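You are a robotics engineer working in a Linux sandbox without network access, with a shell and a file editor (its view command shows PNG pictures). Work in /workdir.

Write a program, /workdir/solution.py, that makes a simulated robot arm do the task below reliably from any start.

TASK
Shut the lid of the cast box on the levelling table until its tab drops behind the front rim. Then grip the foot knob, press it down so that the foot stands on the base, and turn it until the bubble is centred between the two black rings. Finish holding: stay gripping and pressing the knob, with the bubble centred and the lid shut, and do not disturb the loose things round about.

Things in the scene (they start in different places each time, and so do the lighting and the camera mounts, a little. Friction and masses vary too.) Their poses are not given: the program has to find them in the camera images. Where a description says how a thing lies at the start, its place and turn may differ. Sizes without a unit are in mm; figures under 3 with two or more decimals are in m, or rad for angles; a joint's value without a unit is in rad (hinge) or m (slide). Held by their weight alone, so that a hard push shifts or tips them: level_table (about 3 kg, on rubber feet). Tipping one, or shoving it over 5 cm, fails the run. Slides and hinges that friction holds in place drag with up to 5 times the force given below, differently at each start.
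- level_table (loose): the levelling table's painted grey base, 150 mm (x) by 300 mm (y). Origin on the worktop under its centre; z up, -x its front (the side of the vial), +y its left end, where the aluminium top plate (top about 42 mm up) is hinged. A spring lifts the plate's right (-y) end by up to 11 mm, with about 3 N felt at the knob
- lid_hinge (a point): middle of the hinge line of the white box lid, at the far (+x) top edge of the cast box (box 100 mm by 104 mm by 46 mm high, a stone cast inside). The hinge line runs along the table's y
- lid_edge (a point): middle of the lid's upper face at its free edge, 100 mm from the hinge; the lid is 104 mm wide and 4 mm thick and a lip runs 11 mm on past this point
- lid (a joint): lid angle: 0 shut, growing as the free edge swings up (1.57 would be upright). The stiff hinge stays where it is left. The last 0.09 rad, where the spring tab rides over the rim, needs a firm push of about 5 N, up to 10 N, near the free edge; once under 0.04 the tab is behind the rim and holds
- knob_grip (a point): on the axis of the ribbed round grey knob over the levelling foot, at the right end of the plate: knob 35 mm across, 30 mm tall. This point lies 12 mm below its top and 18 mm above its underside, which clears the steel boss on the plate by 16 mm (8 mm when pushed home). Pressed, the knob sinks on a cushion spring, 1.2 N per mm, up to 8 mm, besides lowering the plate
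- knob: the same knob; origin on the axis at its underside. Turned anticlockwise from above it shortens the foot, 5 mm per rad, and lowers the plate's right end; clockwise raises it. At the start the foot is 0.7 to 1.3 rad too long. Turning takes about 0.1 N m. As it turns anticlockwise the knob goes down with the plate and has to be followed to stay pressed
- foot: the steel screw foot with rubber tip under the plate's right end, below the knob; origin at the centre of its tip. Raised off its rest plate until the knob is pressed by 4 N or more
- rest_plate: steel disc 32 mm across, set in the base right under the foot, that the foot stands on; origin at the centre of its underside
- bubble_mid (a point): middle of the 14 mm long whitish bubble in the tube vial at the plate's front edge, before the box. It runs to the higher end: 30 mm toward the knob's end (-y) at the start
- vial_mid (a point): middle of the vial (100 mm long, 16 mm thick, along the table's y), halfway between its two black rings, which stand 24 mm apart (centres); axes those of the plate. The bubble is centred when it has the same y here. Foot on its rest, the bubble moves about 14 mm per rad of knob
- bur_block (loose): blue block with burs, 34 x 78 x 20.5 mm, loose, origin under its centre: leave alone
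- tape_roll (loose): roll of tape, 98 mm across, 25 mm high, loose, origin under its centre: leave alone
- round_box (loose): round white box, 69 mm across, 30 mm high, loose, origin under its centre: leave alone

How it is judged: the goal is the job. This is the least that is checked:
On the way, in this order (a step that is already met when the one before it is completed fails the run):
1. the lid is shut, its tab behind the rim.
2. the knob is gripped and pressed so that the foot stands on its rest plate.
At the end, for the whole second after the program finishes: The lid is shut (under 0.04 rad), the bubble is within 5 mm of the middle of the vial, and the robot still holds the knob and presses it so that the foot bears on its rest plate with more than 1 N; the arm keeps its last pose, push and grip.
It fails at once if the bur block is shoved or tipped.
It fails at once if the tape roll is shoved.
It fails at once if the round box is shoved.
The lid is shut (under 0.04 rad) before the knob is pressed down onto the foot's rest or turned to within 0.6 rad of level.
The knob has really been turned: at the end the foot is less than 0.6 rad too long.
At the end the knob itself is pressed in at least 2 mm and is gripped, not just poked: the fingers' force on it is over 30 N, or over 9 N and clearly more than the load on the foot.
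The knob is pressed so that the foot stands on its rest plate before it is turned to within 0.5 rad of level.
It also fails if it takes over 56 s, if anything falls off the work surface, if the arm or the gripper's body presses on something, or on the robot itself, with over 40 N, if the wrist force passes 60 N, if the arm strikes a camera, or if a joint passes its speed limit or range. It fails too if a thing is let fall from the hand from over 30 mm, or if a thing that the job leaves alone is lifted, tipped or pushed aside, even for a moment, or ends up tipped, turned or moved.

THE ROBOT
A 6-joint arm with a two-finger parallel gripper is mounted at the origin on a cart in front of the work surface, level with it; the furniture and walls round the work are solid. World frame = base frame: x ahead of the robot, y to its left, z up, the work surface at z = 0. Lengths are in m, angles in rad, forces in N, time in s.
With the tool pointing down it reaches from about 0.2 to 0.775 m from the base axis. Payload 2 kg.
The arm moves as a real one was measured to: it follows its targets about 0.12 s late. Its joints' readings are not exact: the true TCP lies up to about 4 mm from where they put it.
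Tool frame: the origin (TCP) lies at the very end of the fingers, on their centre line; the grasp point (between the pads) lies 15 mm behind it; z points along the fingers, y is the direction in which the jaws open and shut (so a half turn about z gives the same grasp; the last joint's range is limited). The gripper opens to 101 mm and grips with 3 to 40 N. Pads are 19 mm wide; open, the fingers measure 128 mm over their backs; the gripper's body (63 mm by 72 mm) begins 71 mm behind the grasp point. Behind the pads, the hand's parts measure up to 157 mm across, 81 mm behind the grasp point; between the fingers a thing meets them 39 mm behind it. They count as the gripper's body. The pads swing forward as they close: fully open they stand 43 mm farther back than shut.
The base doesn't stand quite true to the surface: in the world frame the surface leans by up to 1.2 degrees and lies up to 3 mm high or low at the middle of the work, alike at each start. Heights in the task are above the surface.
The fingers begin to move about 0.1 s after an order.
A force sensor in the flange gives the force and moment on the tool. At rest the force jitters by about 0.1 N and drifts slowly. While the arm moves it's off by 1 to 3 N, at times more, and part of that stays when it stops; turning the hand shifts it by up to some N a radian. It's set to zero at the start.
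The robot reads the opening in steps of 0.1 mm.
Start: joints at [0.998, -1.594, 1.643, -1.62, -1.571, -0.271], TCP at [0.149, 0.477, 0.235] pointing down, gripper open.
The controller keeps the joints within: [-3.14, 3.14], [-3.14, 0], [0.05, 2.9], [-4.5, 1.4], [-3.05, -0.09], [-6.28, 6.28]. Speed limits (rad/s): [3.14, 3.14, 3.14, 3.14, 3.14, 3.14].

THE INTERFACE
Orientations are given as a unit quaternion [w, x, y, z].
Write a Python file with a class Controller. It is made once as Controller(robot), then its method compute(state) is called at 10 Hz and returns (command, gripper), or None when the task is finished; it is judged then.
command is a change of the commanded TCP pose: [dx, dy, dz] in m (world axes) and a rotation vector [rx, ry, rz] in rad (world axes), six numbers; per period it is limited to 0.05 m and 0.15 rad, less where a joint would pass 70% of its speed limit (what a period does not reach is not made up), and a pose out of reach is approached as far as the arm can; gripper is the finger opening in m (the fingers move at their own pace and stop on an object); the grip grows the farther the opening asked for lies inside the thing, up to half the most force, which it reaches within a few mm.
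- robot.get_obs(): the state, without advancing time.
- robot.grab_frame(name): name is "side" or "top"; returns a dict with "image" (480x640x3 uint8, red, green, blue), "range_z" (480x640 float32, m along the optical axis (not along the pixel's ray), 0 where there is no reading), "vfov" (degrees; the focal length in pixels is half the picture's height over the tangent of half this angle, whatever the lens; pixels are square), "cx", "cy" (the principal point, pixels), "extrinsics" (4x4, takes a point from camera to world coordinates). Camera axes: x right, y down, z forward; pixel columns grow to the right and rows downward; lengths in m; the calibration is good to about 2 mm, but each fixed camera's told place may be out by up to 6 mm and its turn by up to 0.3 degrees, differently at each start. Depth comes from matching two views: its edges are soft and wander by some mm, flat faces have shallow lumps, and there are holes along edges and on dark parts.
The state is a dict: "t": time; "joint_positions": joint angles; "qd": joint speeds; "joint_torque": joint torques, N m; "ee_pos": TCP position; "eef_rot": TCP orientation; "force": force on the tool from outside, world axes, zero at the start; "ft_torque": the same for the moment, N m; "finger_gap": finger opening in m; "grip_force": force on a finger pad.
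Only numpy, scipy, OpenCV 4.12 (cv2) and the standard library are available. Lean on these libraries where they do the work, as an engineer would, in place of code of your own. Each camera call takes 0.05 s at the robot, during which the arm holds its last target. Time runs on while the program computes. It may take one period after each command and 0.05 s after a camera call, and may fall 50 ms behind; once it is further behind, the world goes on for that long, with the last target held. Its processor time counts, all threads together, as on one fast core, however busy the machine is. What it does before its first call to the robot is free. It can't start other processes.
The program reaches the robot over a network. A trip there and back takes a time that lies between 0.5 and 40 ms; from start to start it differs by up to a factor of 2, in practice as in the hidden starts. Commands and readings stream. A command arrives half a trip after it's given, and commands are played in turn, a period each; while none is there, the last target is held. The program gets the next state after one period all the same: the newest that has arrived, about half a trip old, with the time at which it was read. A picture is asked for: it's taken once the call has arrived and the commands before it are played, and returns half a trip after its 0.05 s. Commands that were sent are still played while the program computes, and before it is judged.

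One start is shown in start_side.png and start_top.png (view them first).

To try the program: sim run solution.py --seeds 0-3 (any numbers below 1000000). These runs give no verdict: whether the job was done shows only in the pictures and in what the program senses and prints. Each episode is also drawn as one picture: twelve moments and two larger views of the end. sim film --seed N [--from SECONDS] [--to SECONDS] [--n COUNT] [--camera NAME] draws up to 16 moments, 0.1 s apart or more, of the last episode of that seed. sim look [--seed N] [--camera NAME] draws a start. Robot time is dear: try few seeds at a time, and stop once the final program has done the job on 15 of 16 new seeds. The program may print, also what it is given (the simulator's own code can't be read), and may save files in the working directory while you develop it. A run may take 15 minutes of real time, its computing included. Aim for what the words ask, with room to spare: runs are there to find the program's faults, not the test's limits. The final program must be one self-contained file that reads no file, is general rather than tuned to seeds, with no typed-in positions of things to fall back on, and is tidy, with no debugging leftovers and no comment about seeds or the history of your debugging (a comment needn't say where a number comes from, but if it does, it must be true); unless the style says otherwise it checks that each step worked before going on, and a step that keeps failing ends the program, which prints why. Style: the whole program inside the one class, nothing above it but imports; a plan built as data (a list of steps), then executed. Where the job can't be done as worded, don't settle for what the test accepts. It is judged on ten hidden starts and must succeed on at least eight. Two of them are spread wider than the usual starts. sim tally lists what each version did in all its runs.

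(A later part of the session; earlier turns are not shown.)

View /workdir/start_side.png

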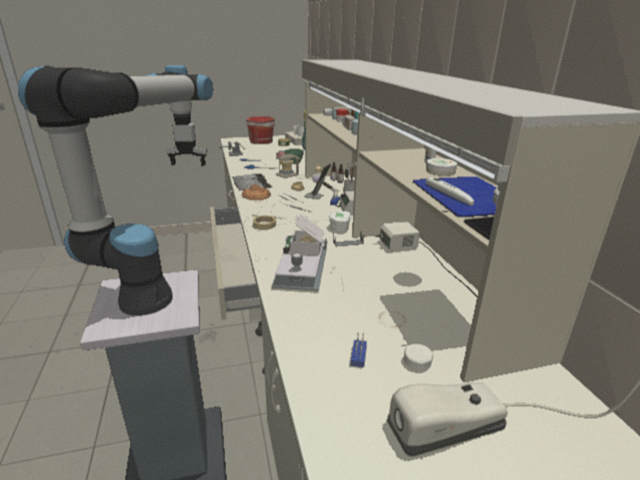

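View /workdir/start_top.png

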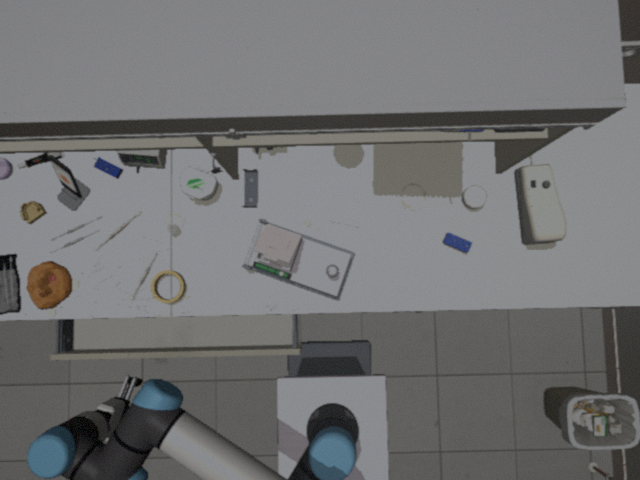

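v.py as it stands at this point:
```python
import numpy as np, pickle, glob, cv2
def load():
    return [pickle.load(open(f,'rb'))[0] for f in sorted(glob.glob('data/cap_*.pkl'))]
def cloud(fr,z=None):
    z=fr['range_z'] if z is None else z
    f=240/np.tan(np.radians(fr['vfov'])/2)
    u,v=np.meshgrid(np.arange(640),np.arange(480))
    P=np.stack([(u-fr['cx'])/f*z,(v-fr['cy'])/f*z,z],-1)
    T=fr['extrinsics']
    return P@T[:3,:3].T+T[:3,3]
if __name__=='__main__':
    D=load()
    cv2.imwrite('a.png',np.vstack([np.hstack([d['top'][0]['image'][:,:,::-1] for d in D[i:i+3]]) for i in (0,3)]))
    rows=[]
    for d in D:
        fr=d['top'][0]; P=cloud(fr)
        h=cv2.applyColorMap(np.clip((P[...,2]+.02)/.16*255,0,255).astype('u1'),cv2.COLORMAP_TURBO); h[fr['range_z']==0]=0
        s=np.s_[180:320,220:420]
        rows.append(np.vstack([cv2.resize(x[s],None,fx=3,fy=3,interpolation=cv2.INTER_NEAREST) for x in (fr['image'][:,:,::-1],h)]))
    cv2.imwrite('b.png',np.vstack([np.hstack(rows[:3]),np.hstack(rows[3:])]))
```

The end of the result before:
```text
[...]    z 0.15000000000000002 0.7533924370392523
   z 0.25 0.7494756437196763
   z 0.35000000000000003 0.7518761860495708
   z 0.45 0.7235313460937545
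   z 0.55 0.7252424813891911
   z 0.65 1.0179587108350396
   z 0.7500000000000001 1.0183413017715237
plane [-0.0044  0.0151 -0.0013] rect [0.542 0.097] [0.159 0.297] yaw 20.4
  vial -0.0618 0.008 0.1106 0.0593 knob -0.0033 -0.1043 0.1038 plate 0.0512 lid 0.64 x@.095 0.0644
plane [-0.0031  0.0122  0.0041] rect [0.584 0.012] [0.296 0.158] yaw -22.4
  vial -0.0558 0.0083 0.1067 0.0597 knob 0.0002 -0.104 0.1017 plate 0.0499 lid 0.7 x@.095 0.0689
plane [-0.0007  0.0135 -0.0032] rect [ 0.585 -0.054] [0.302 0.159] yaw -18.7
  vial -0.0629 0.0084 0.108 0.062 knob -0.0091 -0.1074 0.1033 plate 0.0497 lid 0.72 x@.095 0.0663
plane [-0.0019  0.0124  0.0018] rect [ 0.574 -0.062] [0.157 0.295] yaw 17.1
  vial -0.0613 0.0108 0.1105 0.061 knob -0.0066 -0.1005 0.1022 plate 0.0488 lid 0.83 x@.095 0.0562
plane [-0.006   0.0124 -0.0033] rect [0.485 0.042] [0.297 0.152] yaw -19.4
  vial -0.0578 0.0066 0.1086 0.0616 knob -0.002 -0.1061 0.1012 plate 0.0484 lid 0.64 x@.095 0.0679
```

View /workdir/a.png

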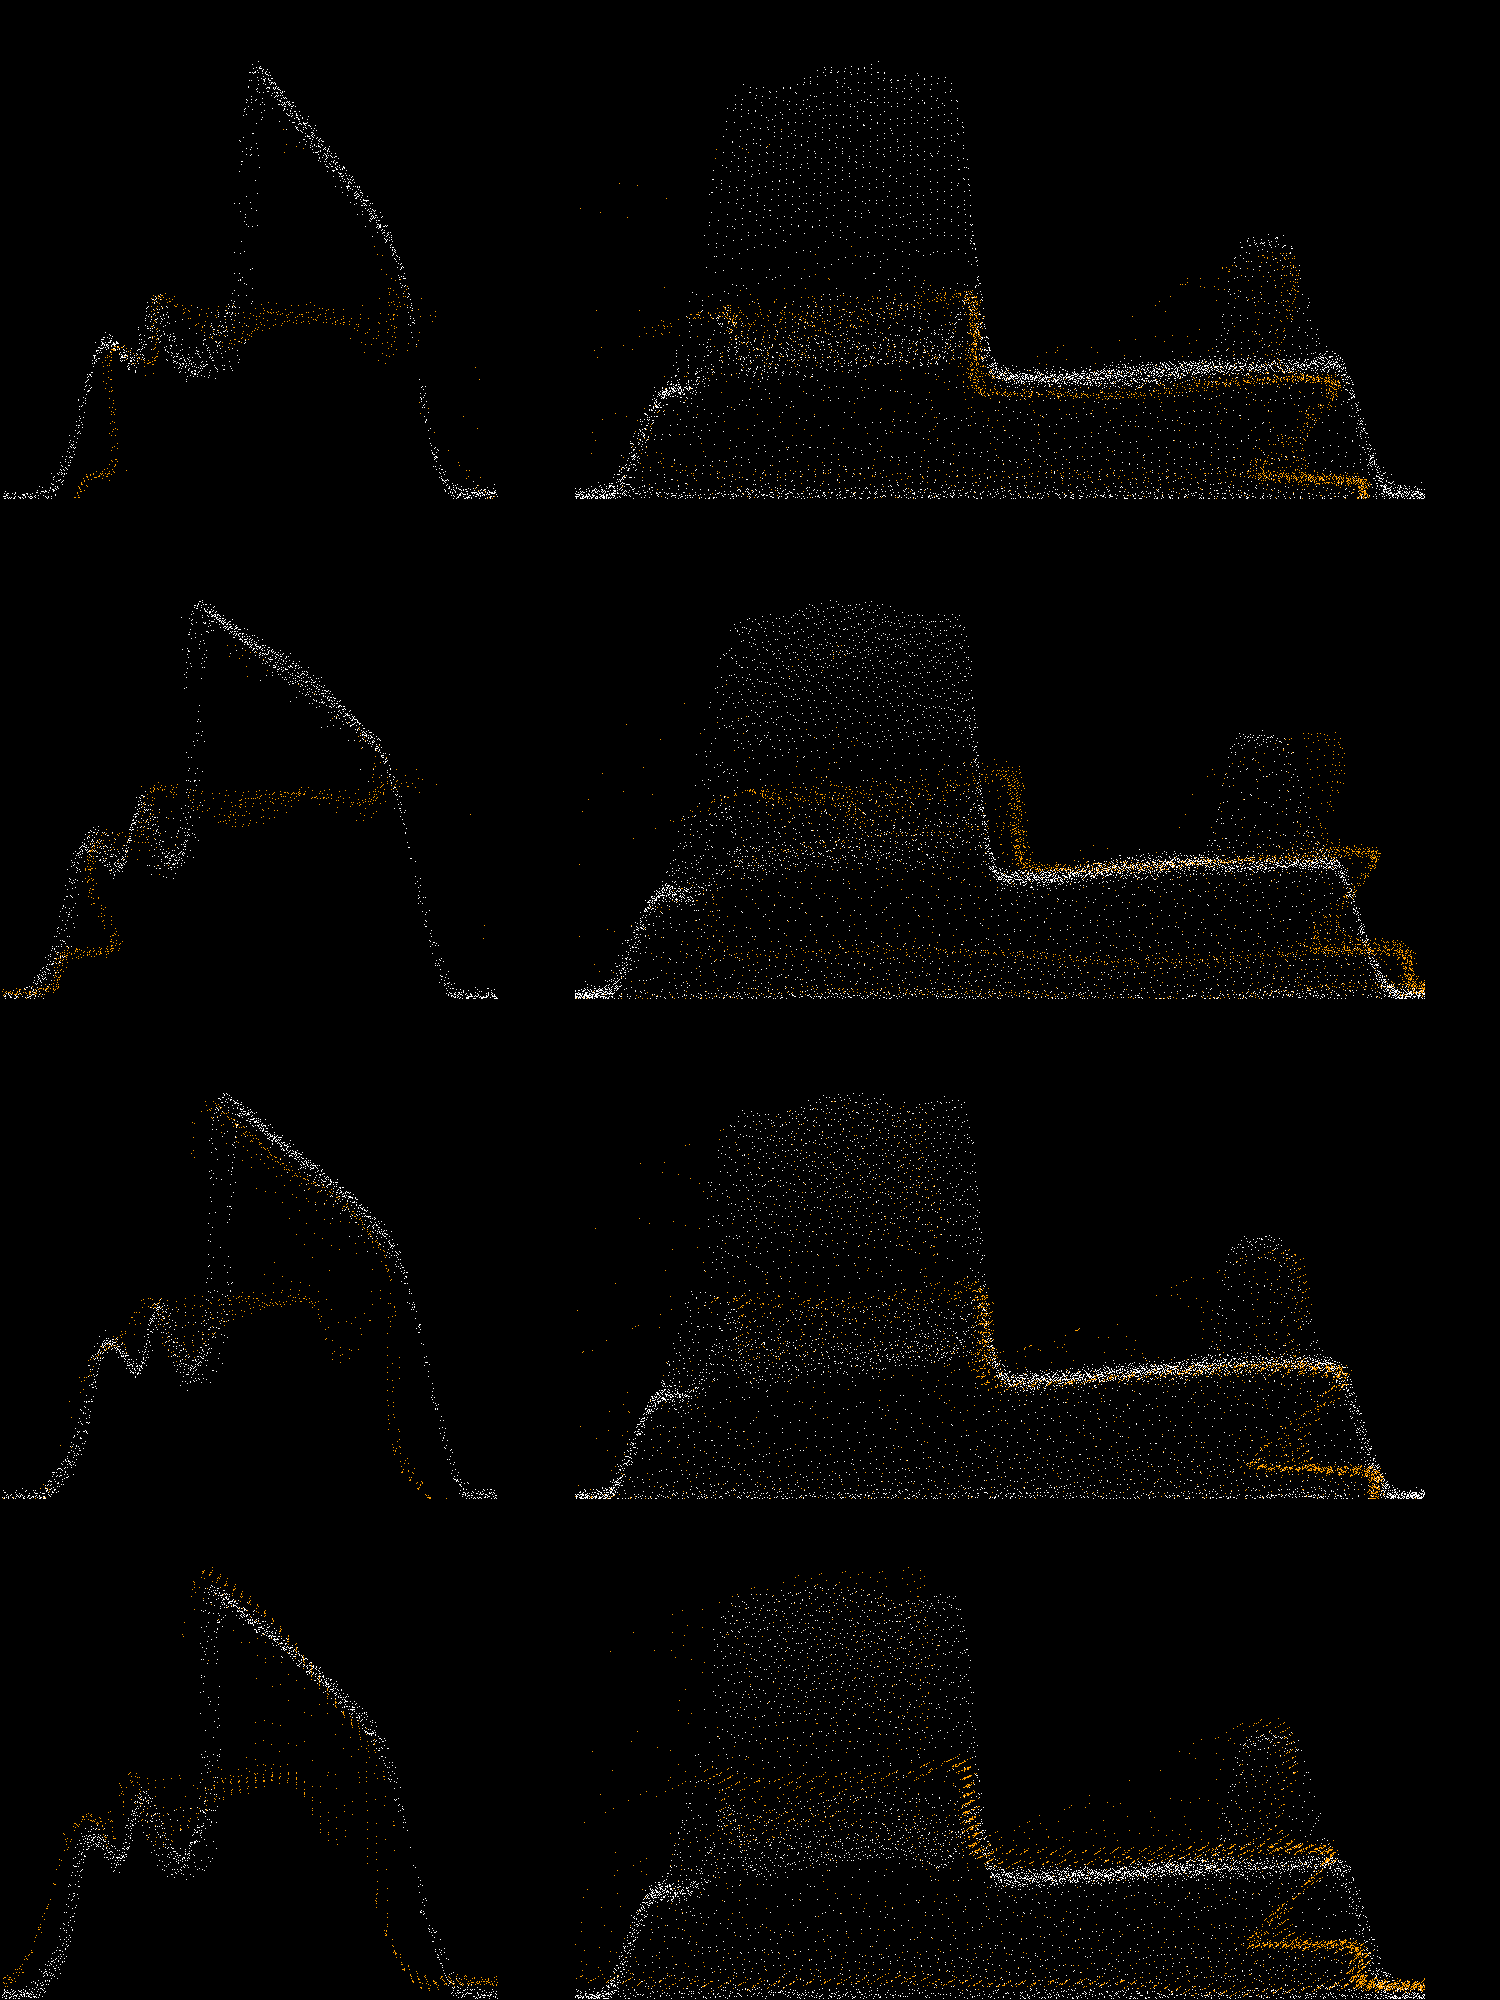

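```bash
cd /workdir; cat > v4.py <<'E'
from v import *
from scipy import ndimage as ndi, optimize as opt, special as sp
exec(open('v3.py').read().split("D=load()")[0])
def sample(fr,im,P):
    T=fr['extrinsics']; f=240/np.tan(np.radians(fr['vfov'])/2)
    C=(P-T[:3,3])@T[:3,:3]
    return cv2.remap(im.astype('f4'),(C[...,0]/C[...,2]*f+fr['cx']).astype('f4'),(C[...,1]/C[...,2]*f+fr['cy']).astype('f4'),cv2.INTER_LINEAR)
D=load(); outs=[]
for d in D:
    im,z=avg(d['top']); fr=d['top'][0]; P=cloud(fr,z)
    m=(P[...,0]>.35)&(P[...,0]<.75)&(abs(P[...,1])<.45)&(abs(P[...,2])<.03)&(z>0)
    c=plane(P[m],.006); H=P[...,2]-P[...,0]*c[0]-P[...,1]*c[1]-c[2]
    lab,n=ndi.label((H>.022)&(H<.25)&(z>0)&(P[...,0]>.3)&(P[...,0]<.75)&(abs(P[...,1])<.4))
    t=lab==np.argmax(np.bincount(lab[lab>0]))
    g=(im[...,1]-np.maximum(im[...,0],im[...,2]))/(im[...,1]+10)
    gm=(g>.2)&ndi.binary_dilation(t,iterations=3)
    V=P[gm]; vc=V.mean(0); ey=np.linalg.svd(V[:,:2]-vc[:2])[2][0]; ey*=np.sign(ey[1]); ex=np.array([ey[1],-ey[0]])
    s=np.arange(-.2,.1,.0005); w=np.arange(-.02,.135,.0005)[::-1]
    xy=vc[:2]+w[:,None,None]*ex-(-s[::-1])[None,:,None]*ey
    G=np.dstack([xy,xy@c[:2]+c[2]+.058]); R=sample(fr,im,G)
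    pr=R[abs(w)<.0035].mean(0); pl=np.zeros((200,600,3),'u1')
    for k,col in enumerate([(0,0,255),(0,255,0),(255,0,0)]):
        cv2.polylines(pl,[np.c_[np.arange(600),199-pr[:,k]].astype('i4')],0,col)
    cv2.polylines(pl,[np.c_[np.arange(600),190-2*(pr[:,1]-pr[:,0]/2-pr[:,2]/2)].astype('i4')],0,(255,255,255))
    outs.append(np.vstack([np.clip(R[...,::-1]*1.5,0,255).astype('u1'),pl]))
cv2.imwrite('a.png',np.vstack([np.hstack(outs[:3]),np.hstack(outs[3:])]))
E
python v4.py
```

View /workdir/a.png

```text
Traceback (most recent call last):
  File "/workdir/v4.py", line 23, in <module>
    cv2.polylines(pl,[np.c_[np.arange(600),199-pr[:,k]].astype('i4')],0,col)
                      ~~~~~^^^^^^^^^^^^^^^^^^^^^^^^^^^^
ValueError: all the input array dimensions except for the concatenation axis must match exactly, but along dimension 0, the array at index 0 has size 600 and the array at index 1 has size 601
```

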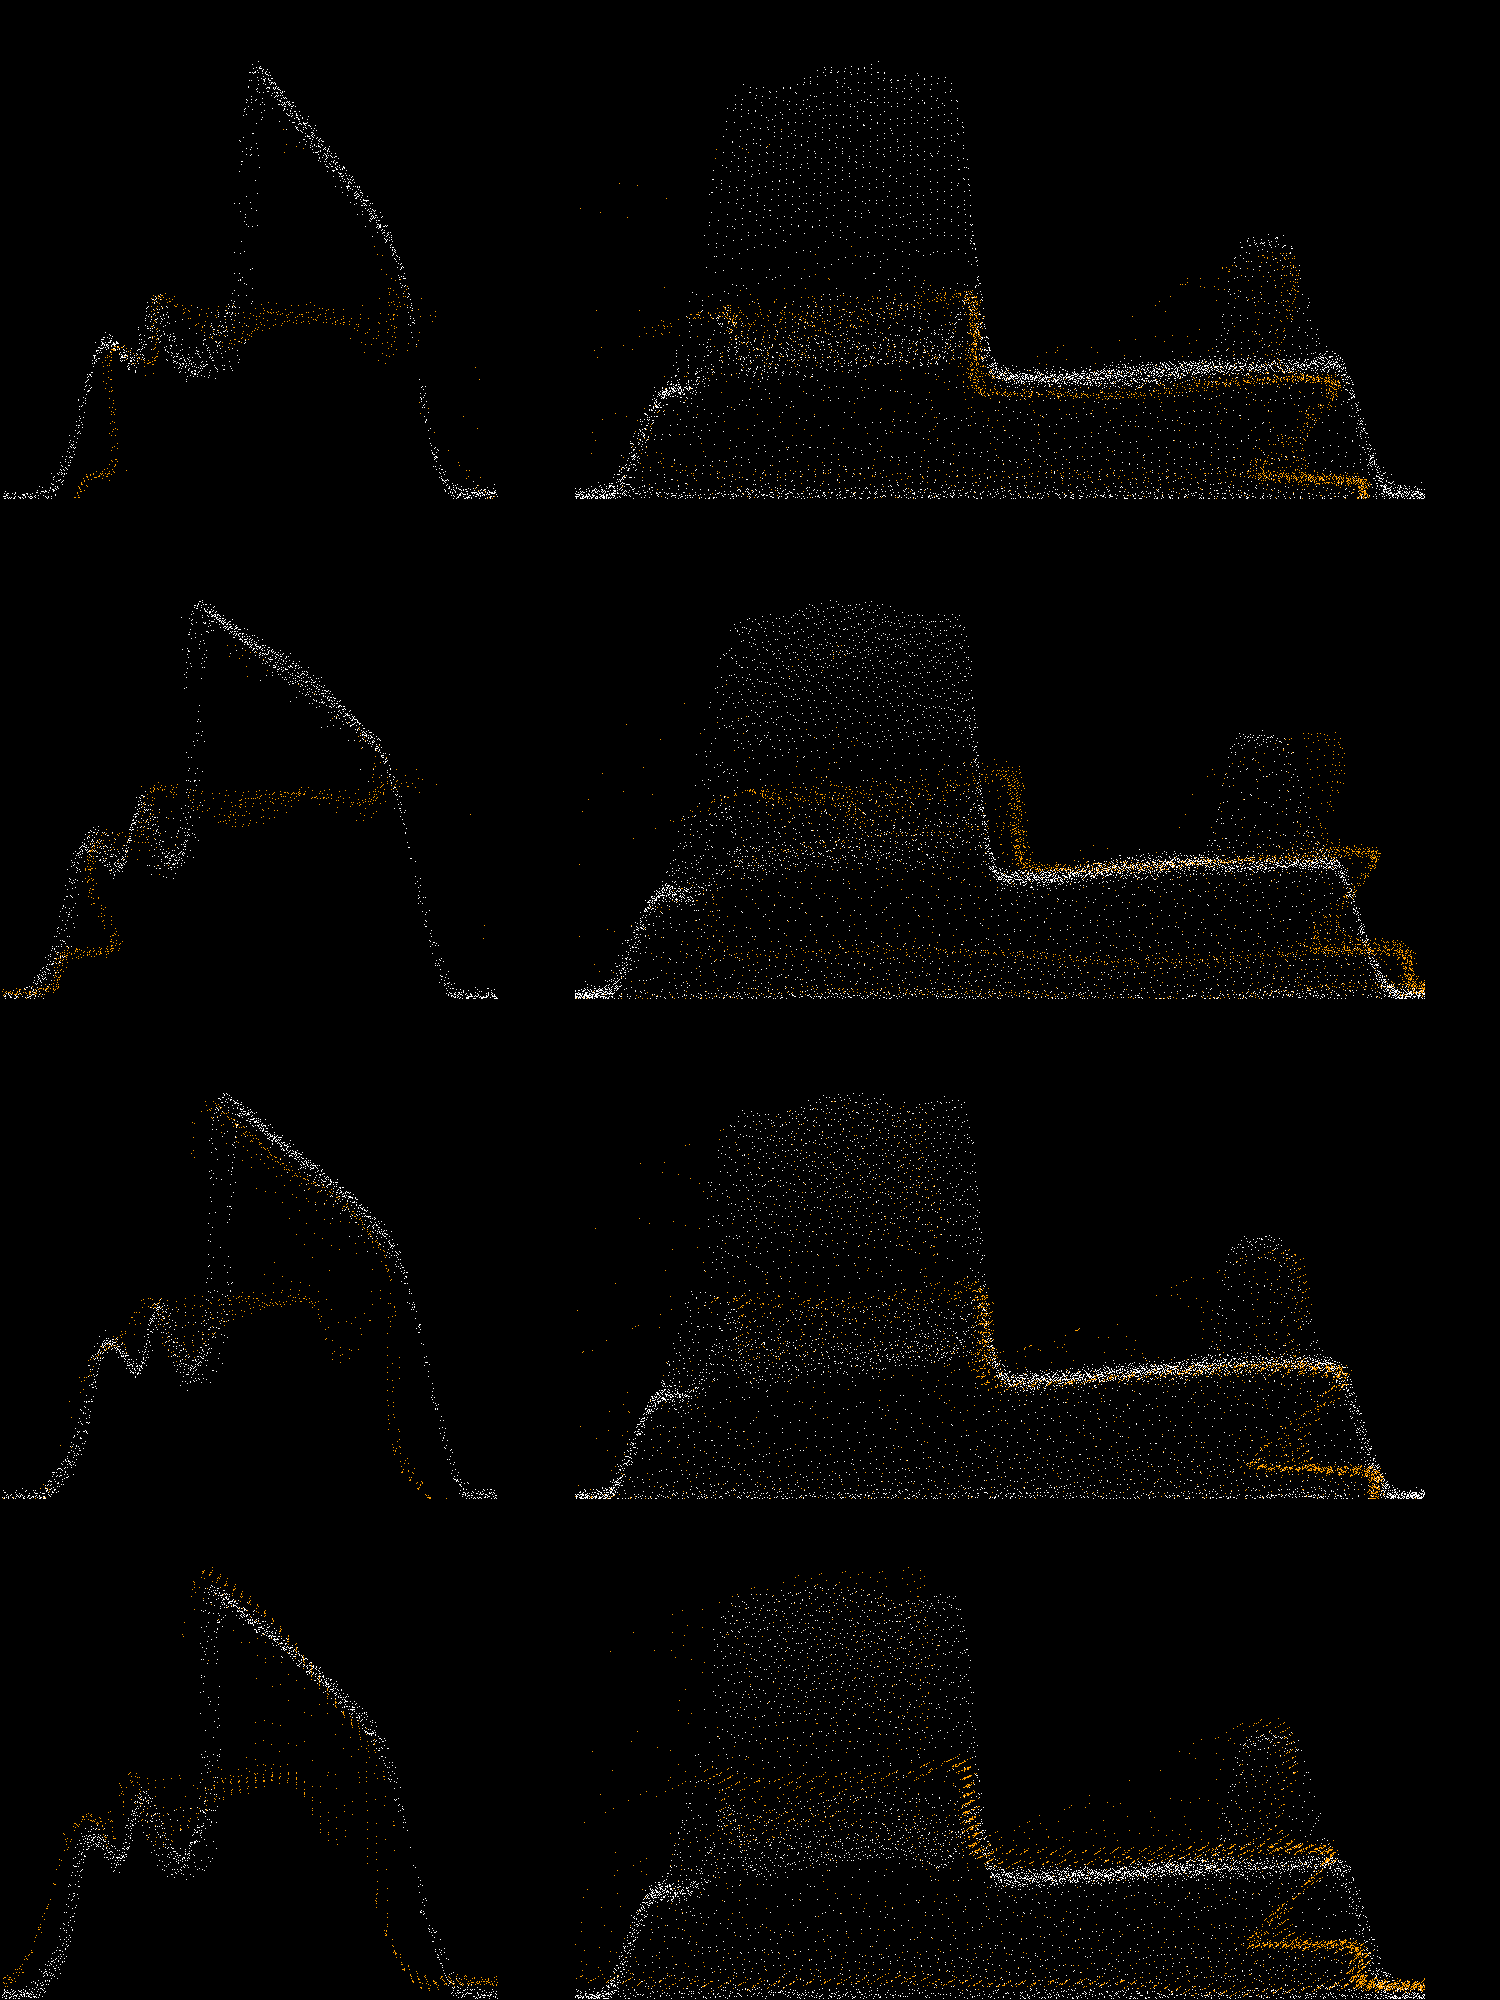

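```bash
cd /workdir; sed -i 's/s=np.arange(-.2,.1,.0005)/s=np.arange(-400,200)*.0005/' v4.py; python v4.py
```

View /workdir/a.png

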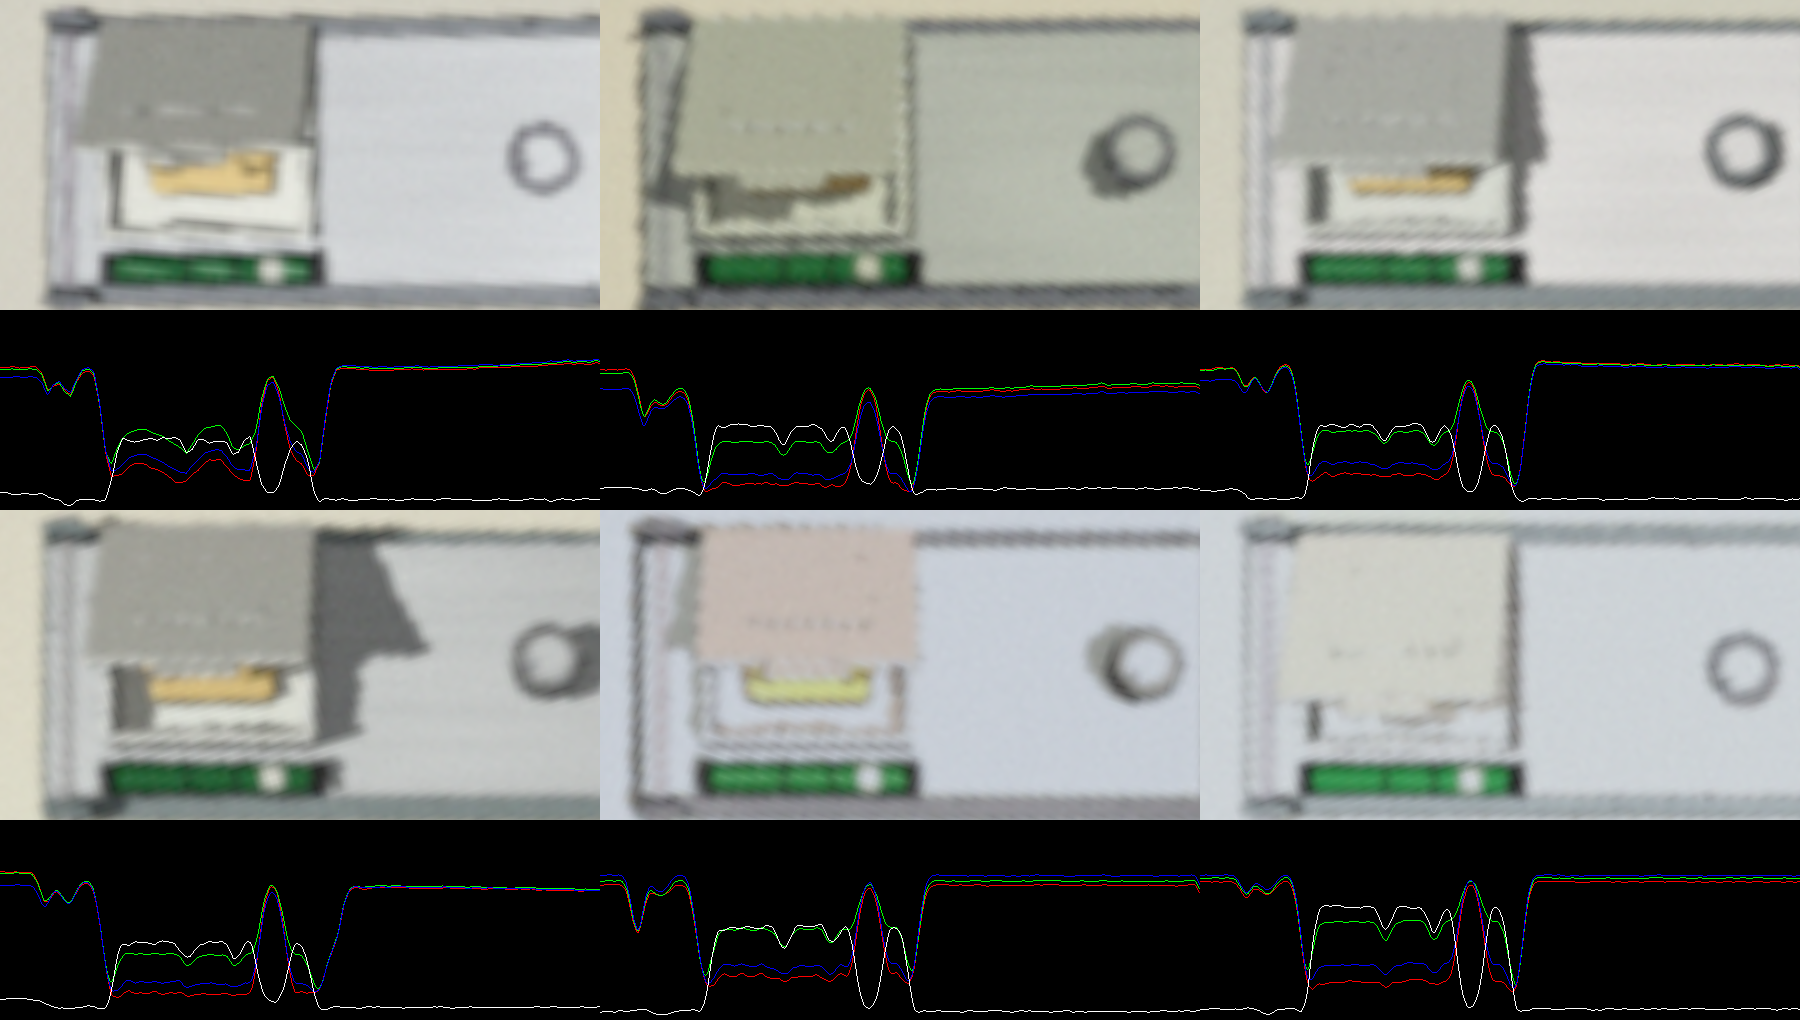

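```bash
cd /workdir; cat > solution.py <<'E'
import cv2
import numpy as np
from scipy import ndimage
from scipy.spatial.transform import Rotation


class Controller:
    """Shuts the cast box, then levels the table with its foot knob.

    Each step of the plan is a generator that yields once per control period
    and raises StepFailed when its own check shows that it did not work.
    """

    class StepFailed(Exception):
        pass

    PERIOD = 0.1

    # The levelling table in its own frame (m): x to the back, y to the left,
    # z above the worktop, with the plate's right end lifted by its spring.
    VIAL = np.array([-0.056, 0.058, 0.058])
    KNOB_TOP = np.array([0.0, -0.105, 0.103])
    LID_HINGE = np.array([0.066, 0.058, 0.092])
    PLATE_HINGE = np.array([0.0, 0.135, 0.039])
    VIAL_LENGTH = 0.100
    KNOB_WIDTH = 0.035
    FOOT_PER_RAD = 0.005
    BUBBLE_PER_RAD = 0.014

    TRAVEL_HEIGHT = 0.235
    PAD_HALF_WIDTH = 0.0095
    LID_FORCE = 16.0
    KNOB_FORCE = 8.0
    OPEN_GAP = 0.068
    GRIP_GAP = 0.020

    def __init__(self, robot):
        self.robot = robot
        self.state = None
        self.pos = None
        self.rot = None
        self.gap = 0.0
        self.force_zero = np.zeros(3)
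        self.plan = [
            # (what, step, tries)
            ("find the table", self.find_table, 3),
            ("shut the lid", self.shut_lid, 2),
            ("centre on the knob", self.centre_on_knob, 2),
            ("grip the knob", self.grip_knob, 2),
            ("press the knob", self.press_knob, 2),
            ("centre the bubble", self.centre_bubble, 2),
        ]
        self.run = self.execute()

    def compute(self, state):
        self.state = state
        if self.pos is None:
            self.pos = np.array(state["ee_pos"], float)
            self.rot = Rotation.from_quat(np.roll(state["eef_rot"], -1))
        return next(self.run, None)

    def execute(self):
        for what, step, tries in self.plan:
            for attempt in range(1, tries + 1):
                try:
                    yield from step()
                    break
                except self.StepFailed as why:
                    print(f"Could not {what} (try {attempt} of {tries}): {why}")
            else:
                print("Giving up.")
                return
        print("Done: lid shut, knob held down, bubble centred.")

    def require(self, condition, why):
        if not condition:
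            raise self.StepFailed(why)

    # ---------------------------------------------------------------- vision

    def look(self, count):
        """Mean of several top-camera frames; holes in depth are NaN."""
        frames = [self.robot.grab_frame("top") for _ in range(count)]
        view = dict(frames[0])
        depth = np.array([f["range_z"] for f in frames])
        seen = (depth > 0).sum(axis=0)
        view["range_z"] = depth.sum(axis=0) / np.where(seen > 0, seen, np.nan)
        view["image"] = np.mean([f["image"] for f in frames], axis=0, dtype=np.float32)
        view["focal"] = depth.shape[1] / 2 / np.tan(np.radians(view["vfov"]) / 2)
        return view

    @staticmethod
    def cloud(view):
        z, pose = view["range_z"], view["extrinsics"]
        v, u = np.indices(z.shape)
        x, y = (u - view["cx"]) * z / view["focal"], (v - view["cy"]) * z / view["focal"]
        return np.dstack([x, y, z]) @ pose[:3, :3].T + pose[:3, 3]

    @staticmethod
    def colours_at(view, points):
        pose = view["extrinsics"]
        p = ((points - pose[:3, 3]) @ pose[:3, :3]).astype(np.float32)
        u = p[..., 0] / p[..., 2] * float(view["focal"]) + float(view["cx"])
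        v = p[..., 1] / p[..., 2] * float(view["focal"]) + float(view["cy"])
        return cv2.remap(view["image"], u, v, cv2.INTER_LINEAR)

    def fit_plane(self, points, tolerances):
        """Coefficients of z = a x + b y + c, trimming outliers at each tolerance."""
        self.require(len(points) > 50, "too few depth readings")
        design = np.c_[points[:, :2], np.ones(len(points))]
        plane = np.array([0.0, 0.0, np.median(points[:, 2])])
        for tolerance in tolerances:
            near = np.abs(design @ plane - points[:, 2]) < tolerance
            plane = np.linalg.lstsq(design[near], points[near, 2], rcond=None)[0]
        return plane

    def to_world(self, point):
        return np.asarray(point) @ self.axes.T + self.origin

    def to_table(self, point):
        return (point - self.origin) @ self.axes

    def set_table_frame(self, vial, left):
        """Table frame on the worktop from the vial's place and the y direction."""
        up = np.array([-self.worktop[0], -self.worktop[1], 1.0])
        up /= np.linalg.norm(up)
        back = np.cross([left[0], left[1], 0.0], up)
        back /= np.linalg.norm(back)
        self.axes = np.column_stack([back, np.cross(up, back), up])
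        xy = vial[:2] - (self.axes @ self.VIAL)[:2]
        self.origin = np.array([*xy, self.worktop @ [*xy, 1.0]])

    def table_candidates(self, view, points):
        """Green points of each raised thing of about the table's size."""
        height = points[..., 2] - points[..., :2] @ self.worktop[:2] - self.worktop[2]
        red, green, blue = np.moveaxis(view["image"], -1, 0)
        is_green = (green - np.maximum(red, blue) > 0.2 * (green + 10)) & (height > 0.03) & (height < 0.08)
        raised = (height > 0.03) & (height < 0.22) & (np.hypot(points[..., 0], points[..., 1]) < 0.85)
        labels, _ = ndimage.label(raised)
        for label in np.flatnonzero(np.bincount(labels.ravel()) > 1500):
            thing = labels == label
            if label and (thing & is_green).sum() > 30:
                short, long = sorted(cv2.minAreaRect(points[thing][:, :2].astype(np.float32))[1])
                if 0.11 < short < 0.22 and 0.24 < long < 0.38:
                    yield points[thing], points[thing & is_green]

    def read_vial(self, view):
        """Middle of the vial (world) and the bubble's offset from it along y."""
        along = np.linspace(-0.075, 0.075, 301)
        across = np.linspace(-0.016, 0.016, 33)
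        grid = np.dstack([*np.meshgrid(across, along, indexing="ij"), np.zeros((33, 301))])
        strip = self.colours_at(view, self.to_world(self.VIAL + grid))
        greenness = strip[..., 1] - (strip[..., 0] + strip[..., 2]) / 2
        row = int(np.argmax(ndimage.uniform_filter1d(greenness.mean(axis=1), 9)))
        rows = slice(max(row - 3, 0), row + 4)
        colour, profile = strip[rows].mean(axis=0), greenness[rows].mean(axis=0)
        profile = profile - np.percentile(profile, 10)
        self.require(profile.max() > 6, "the vial is not in view")

        # Each end is cut at half its own level, as a shadow may lie on one of them.
        level = ndimage.maximum_filter1d(profile, 33)
        tube = along[(profile > level / 2) & (level > 0.25 * profile.max())]
        self.require(abs(np.ptp(tube) - self.VIAL_LENGTH) < 0.009, "the vial is partly hidden")
        middle = (tube[0] + tube[-1]) / 2

        inside = np.abs(along - middle) < 0.041
        whiteness = colour[:, 0] / (colour[:, 1] + 5)
        liquid, peak = np.median(whiteness[inside]), whiteness[inside].max()
        self.require(peak - liquid > 0.15, "the bubble is not in view")
        runs, _ = ndimage.label(inside & (whiteness > (liquid + peak) / 2))
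        bubble = along[runs == runs[np.argmax(whiteness * inside)]]
        self.require(0.008 < np.ptp(bubble) < 0.024, "the bubble is not clearly seen")
        return self.to_world(self.VIAL + [across[row], middle, 0]), bubble.mean() - middle

    def read_lid(self, view):
        """Angle of the lid, from the slope of its upper face."""
        p = self.to_table(self.cloud(view).reshape(-1, 3)) - self.LID_HINGE
        p = p[(np.abs(p[:, 1]) < 0.04) & (p[:, 0] < 0.01) & (p[:, 2] > -0.012)]
        radius = np.hypot(p[:, 0], p[:, 2])
        p = p[(radius > 0.02) & (radius < 0.09)]
        self.require(len(p) > 50, "the lid is not in view")
        rough = np.median(np.arctan2(p[:, 2], -p[:, 0]))
        face = Rotation.from_rotvec([0, -rough, 0]).apply(p)
        return rough - np.arctan(self.fit_plane(face, (0.01, 0.006, 0.005))[0])

    # ---------------------------------------------------------------- motion

    @property
    def force(self):
        """Force on the tool since the last tare, in the table's axes."""
        return (self.state["force"] - self.force_zero) @ self.axes

    def tool_down(self, yaw):
        """Fingers square to the worktop; at yaw 0 the jaws open along the table's y."""
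        return (Rotation.from_matrix(self.axes) * Rotation.from_rotvec([0, 0, yaw])
                * Rotation.from_rotvec([np.pi, 0, 0]))

    def command(self, pos, rot):
        change = np.r_[pos - self.pos, (rot * self.rot.inv()).as_rotvec()]
        self.pos, self.rot = pos, rot
        return change, self.gap

    def nudge(self, shift=(0.0, 0.0, 0.0), turn=0.0):
        """One period's command: a shift in the table's axes and a turn about its z."""
        return self.command(self.pos + self.axes @ shift,
                            Rotation.from_rotvec(turn * self.axes[:, 2]) * self.rot)

    def wait(self, periods):
        for _ in range(periods):
            yield self.nudge()

    def tare(self):
        yield from self.wait(3)
        readings = []
        for _ in range(2):
            yield self.nudge()
            readings.append(self.state["force"])
        self.force_zero = np.mean(readings, axis=0)

    def move(self, point, yaw=None, speed=0.25, max_force=25.0):
        """Smooth straight move to a point of the table's frame; backs off a collision."""
        start, start_rot = self.pos, self.rot
        shift = self.to_world(point) - start
        turn = np.zeros(3) if yaw is None else (self.tool_down(yaw) * start_rot.inv()).as_rotvec()
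        duration = max(1.5 * np.linalg.norm(shift) / speed, 1.5 * np.linalg.norm(turn) / 1.3, 0.3)
        for s in np.linspace(0, 1, int(np.ceil(duration / self.PERIOD)) + 1)[1:]:
            s = s * s * (3 - 2 * s)
            yield self.command(start + s * shift, Rotation.from_rotvec(s * turn) * start_rot)
            if np.linalg.norm(self.force) > max_force:
                for _ in range(4):
                    yield self.command(self.pos - 0.006 * shift / np.linalg.norm(shift), self.rot)
                raise self.StepFailed("the hand met something on the way")

    def rise_to(self, height):
        here = self.to_table(self.pos)
        if here[2] < height - 0.005:
            yield from self.move([here[0], here[1], height], max_force=np.inf)

    # ----------------------------------------------------------------- steps

    def find_table(self):
        view = self.look(4)
        points = self.cloud(view)
        near = (np.hypot(points[..., 0], points[..., 1]) < 0.8) & (points[..., 0] > 0.25)
        self.worktop = self.fit_plane(points[near & (np.abs(points[..., 2]) < 0.03)],
                                      (0.02, 0.01, 0.006, 0.006))
        table, tube = next(self.table_candidates(view, points), (None, None))
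        self.require(table is not None, "nothing of its size with a green vial is in view")

        # The vial gives a first frame; the line from the knob to the vial sharpens it.
        centre = tube.mean(axis=0)
        left = np.linalg.svd(tube[:, :2] - centre[:2], full_matrices=False)[2][0]
        left *= np.sign(left @ (centre - table.mean(axis=0))[:2])
        self.set_table_frame(centre, left)
        vial, _ = self.read_vial(view)
        offset = self.to_table(table) - self.KNOB_TOP
        on_knob = (np.hypot(offset[:, 0], offset[:, 1]) < 0.045) & (offset[:, 2] > -0.02)
        self.require(on_knob.sum() > 30, "the knob is not in view")
        seen, known = vial - table[on_knob].mean(axis=0), self.VIAL - self.KNOB_TOP
        self.require(abs(np.hypot(*seen[:2]) - np.hypot(*known[:2])) < 0.012,
                     "knob and vial are not the right distance apart")
        yaw = np.arctan2(seen[1], seen[0]) - np.arctan2(known[1], known[0])
        self.set_table_frame(vial, [-np.sin(yaw), np.cos(yaw)])
        self.lid_angle = self.read_lid(view)
        yield self.nudge()

    def lid_point(self, angle):
        """Where the shut fingertips go to bear on the lid at this angle.

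        They bear left of the middle, near the plate's hinge, so that the push
        does not bring the foot down.
        """
        radius = np.interp(angle, [0.1, 0.8], [0.090, 0.075])
        return self.LID_HINGE + [self.PAD_HALF_WIDTH - radius * np.cos(angle), 0.02, radius * np.sin(angle)]

    def shut_lid(self):
        self.gap = 0.0
        first = max(self.lid_angle, 0.0) + 0.3
        above = self.lid_point(min(first, 1.3))
        yield from self.rise_to(self.TRAVEL_HEIGHT)
        yield from self.move([above[0], above[1], self.TRAVEL_HEIGHT], yaw=0.0, speed=0.35)
        yield from self.move(above)
        yield from self.tare()
        for angle in np.arange(min(first, 1.3), 0.2, -0.045):
            yield self.command(self.to_world(self.lid_point(angle)), self.rot)
            self.require(np.linalg.norm(self.force) < 30, "the lid does not swing")
        yield from self.wait(2)
        while self.force[2] < self.LID_FORCE:
            self.require(self.to_table(self.pos)[2] > self.LID_HINGE[2] - 0.02, "the fingers missed the lid")
            yield self.nudge([0, 0, -np.interp(self.force[2], [3, 12], [0.0012, 0.0005])])
        yield from self.wait(4)
        self.shut_height = self.to_table(self.state["ee_pos"])[2]
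        yield from self.rise_to(self.KNOB_TOP[2] + 0.04)
        self.gap = self.OPEN_GAP
        yield from self.move(self.KNOB_TOP + [0, 0, 0.04])
        self.lid_angle = self.read_lid(self.look(4))
        print("lid", self.lid_angle, self.shut_height)

    def centre_between_jaws(self):
        """Close the jaws gently, giving way to whichever pad touches first."""
        jaw = self.rot.apply([0, 1, 0]) @ self.axes
        yield from self.tare()
        for _ in range(50):
            push = self.force @ jaw
            slack = self.state["finger_gap"] - self.KNOB_WIDTH
            if abs(push) > 1.0:
                yield self.nudge(jaw * np.sign(push) * np.clip(slack / 4, 0.0002, 0.001))
            elif self.gap > self.KNOB_WIDTH - 0.0005:
                self.gap -= 0.0015
                yield self.nudge()
            else:
                break
        yield from self.wait(4)

    def centre_on_knob(self):
        self.gap = self.OPEN_GAP
        depth = self.KNOB_TOP - [0, 0, 0.027]
        yield from self.move(self.KNOB_TOP + [0, 0, 0.01], yaw=np.pi / 2 - 0.5)
        yield from self.move(depth, speed=0.06)
        yield from self.centre_between_jaws()
        self.gap = self.OPEN_GAP
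        yield from self.wait(4)
        yield from self.move(self.to_table(self.pos), yaw=-0.5)
        yield from self.centre_between_jaws()

    def grip_knob(self):
        self.gap = self.GRIP_GAP
        yield from self.wait(6)

    def press_knob(self):
        for _ in range(60):
            if self.force[2] > 13:
                break
            yield self.nudge([0, -0.0001, -0.0005])
        yield from self.wait(3)
        for _ in range(6):
            yield self.nudge([0, 0, 0.0005])
        yield from self.wait(3)

    def centre_bubble(self):
        for _ in range(4):
            for _ in range(3):
                _, offset = self.read_vial(self.look(1))
                print("bubble", self.state["t"], offset)
                yield from self.wait(2)
            turn = -offset / self.BUBBLE_PER_RAD * 0.8
            n = int(abs(turn) / 0.04) + 1
            for _ in range(n):
                yield self.nudge([0, 0, -self.FOOT_PER_RAD * turn / n], turn / n)
            yield from self.wait(2)
E
cat > devtail.py <<'E'

_Base = Controller
import pickle, time, os
class Controller(_Base):
    def __init__(s, robot):
        super().__init__(robot); s.log=[]; s.views=[]; s.cur=''; s.tag=None
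        s.plan=[(w,s.wrap(w,f),n) for w,f,n in s.plan]
    def wrap(s,w,f):
        def g():
            s.cur=w; print('>>',w,round(s.state['t'],1)); yield from f()
        return g
    def look(s,n):
        v=super().look(n); w=dict(v); w['t']=s.state['t']; w['image']=v['image'].astype('f2'); w['range_z']=v['range_z'].astype('f4'); w['step']=s.cur
        if hasattr(s,'axes'): w['axes']=s.axes; w['origin']=s.origin
        s.views.append(w); return v
    def compute(s,st):
        try: r=super().compute(st)
        except Exception:
            import traceback; print(traceback.format_exc()); r=None
        if hasattr(s,'axes'):
            s.log.append(dict(step=s.cur,t=st['t'],cmd=s.to_table(s.pos),p=s.to_table(st['ee_pos']),f=s.force,m=st['ft_torque']@s.axes,gap=st['finger_gap'],cg=s.gap,gf=st['grip_force'],q=st['joint_positions'],
               yaw=np.arctan2(*(Rotation.from_quat(np.roll(st['eef_rot'],-1)).apply([1,0,0])@s.axes)[1::-1])))
        if r is None:
            tag='%d'%(time.time()*1000%1e8); print('TAG',tag,'t',st['t'], 'origin',getattr(s,'origin',np.zeros(3)).round(3), 'yaw', np.degrees(np.arctan2(s.axes[1,0],s.axes[0,0])).round(0) if hasattr(s,'axes') else '')
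            pickle.dump((s.log,s.views),open('/workdir/data/run_%s.pkl'%tag,'wb'))
        return r
E
cat > show.py <<'E'
import pickle,sys,numpy as np
np.set_printoptions(precision=1,suppress=True,floatmode='fixed')
log,_=pickle.load(open('data/run_%s.pkl'%sys.argv[1],'rb'))
a,b=float(sys.argv[2]),float(sys.argv[3]); k=int(sys.argv[4]) if len(sys.argv)>4 else 1
for l in log[::k]:
    if a<=l['t']<=b: print('%5.1f %-8s'%(l['t'],l['step'][:8]),l['cmd']*1e3,l['p']*1e3,'F',l['f'],'M %.2f %.2f %.2f'%tuple(l['m']),'g %.1f/%.1f %.1f yaw %.2f'%(l['cg']*1e3,l['gap']*1e3,l['gf'],l['yaw']))
E
cat > off.py <<'E'
from v import *
from solution import Controller
import time
for d in load():
    class R:
        i=0
        def grab_frame(s,n): s.i+=1; return d[n][s.i%4]
    c=Controller(R()); t=time.time()
    c.compute(dict(ee_pos=np.zeros(3),eef_rot=np.array([0,1,0,0.]),force=np.zeros(3),t=0)); t=time.time()-t
    v=c.look(4); m,b=c.read_vial(v)
    print(c.origin.round(4),np.degrees(np.arctan2(c.axes[1,0],c.axes[0,0])).round(1),round(c.lid_angle,3),c.to_table(m).round(4),round(b,4),round(t,2))
E
python off.py
```

```text
[0.4816 0.0374 0.0031] 3.2 0.91 [-0.056   0.0583  0.058 ] -0.0302 0.06
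[ 0.537   0.0971 -0.0023] 20.8 0.652 [-0.056  0.058  0.058] -0.0302 0.04
[0.5842 0.0134 0.0024] -22.3 0.713 [-0.056  0.058  0.058] -0.03 0.04
[ 0.5778 -0.0506 -0.0043] -19.5 0.736 [-0.056   0.0583  0.058 ] -0.0302 0.04
[ 0.5682 -0.0607 -0.    ] 17.1 0.837 [-0.056  0.058  0.058] -0.0302 0.04
[ 0.483   0.0428 -0.0058] -19.6 0.659 [-0.056   0.0577  0.058 ] -0.03 0.04
```

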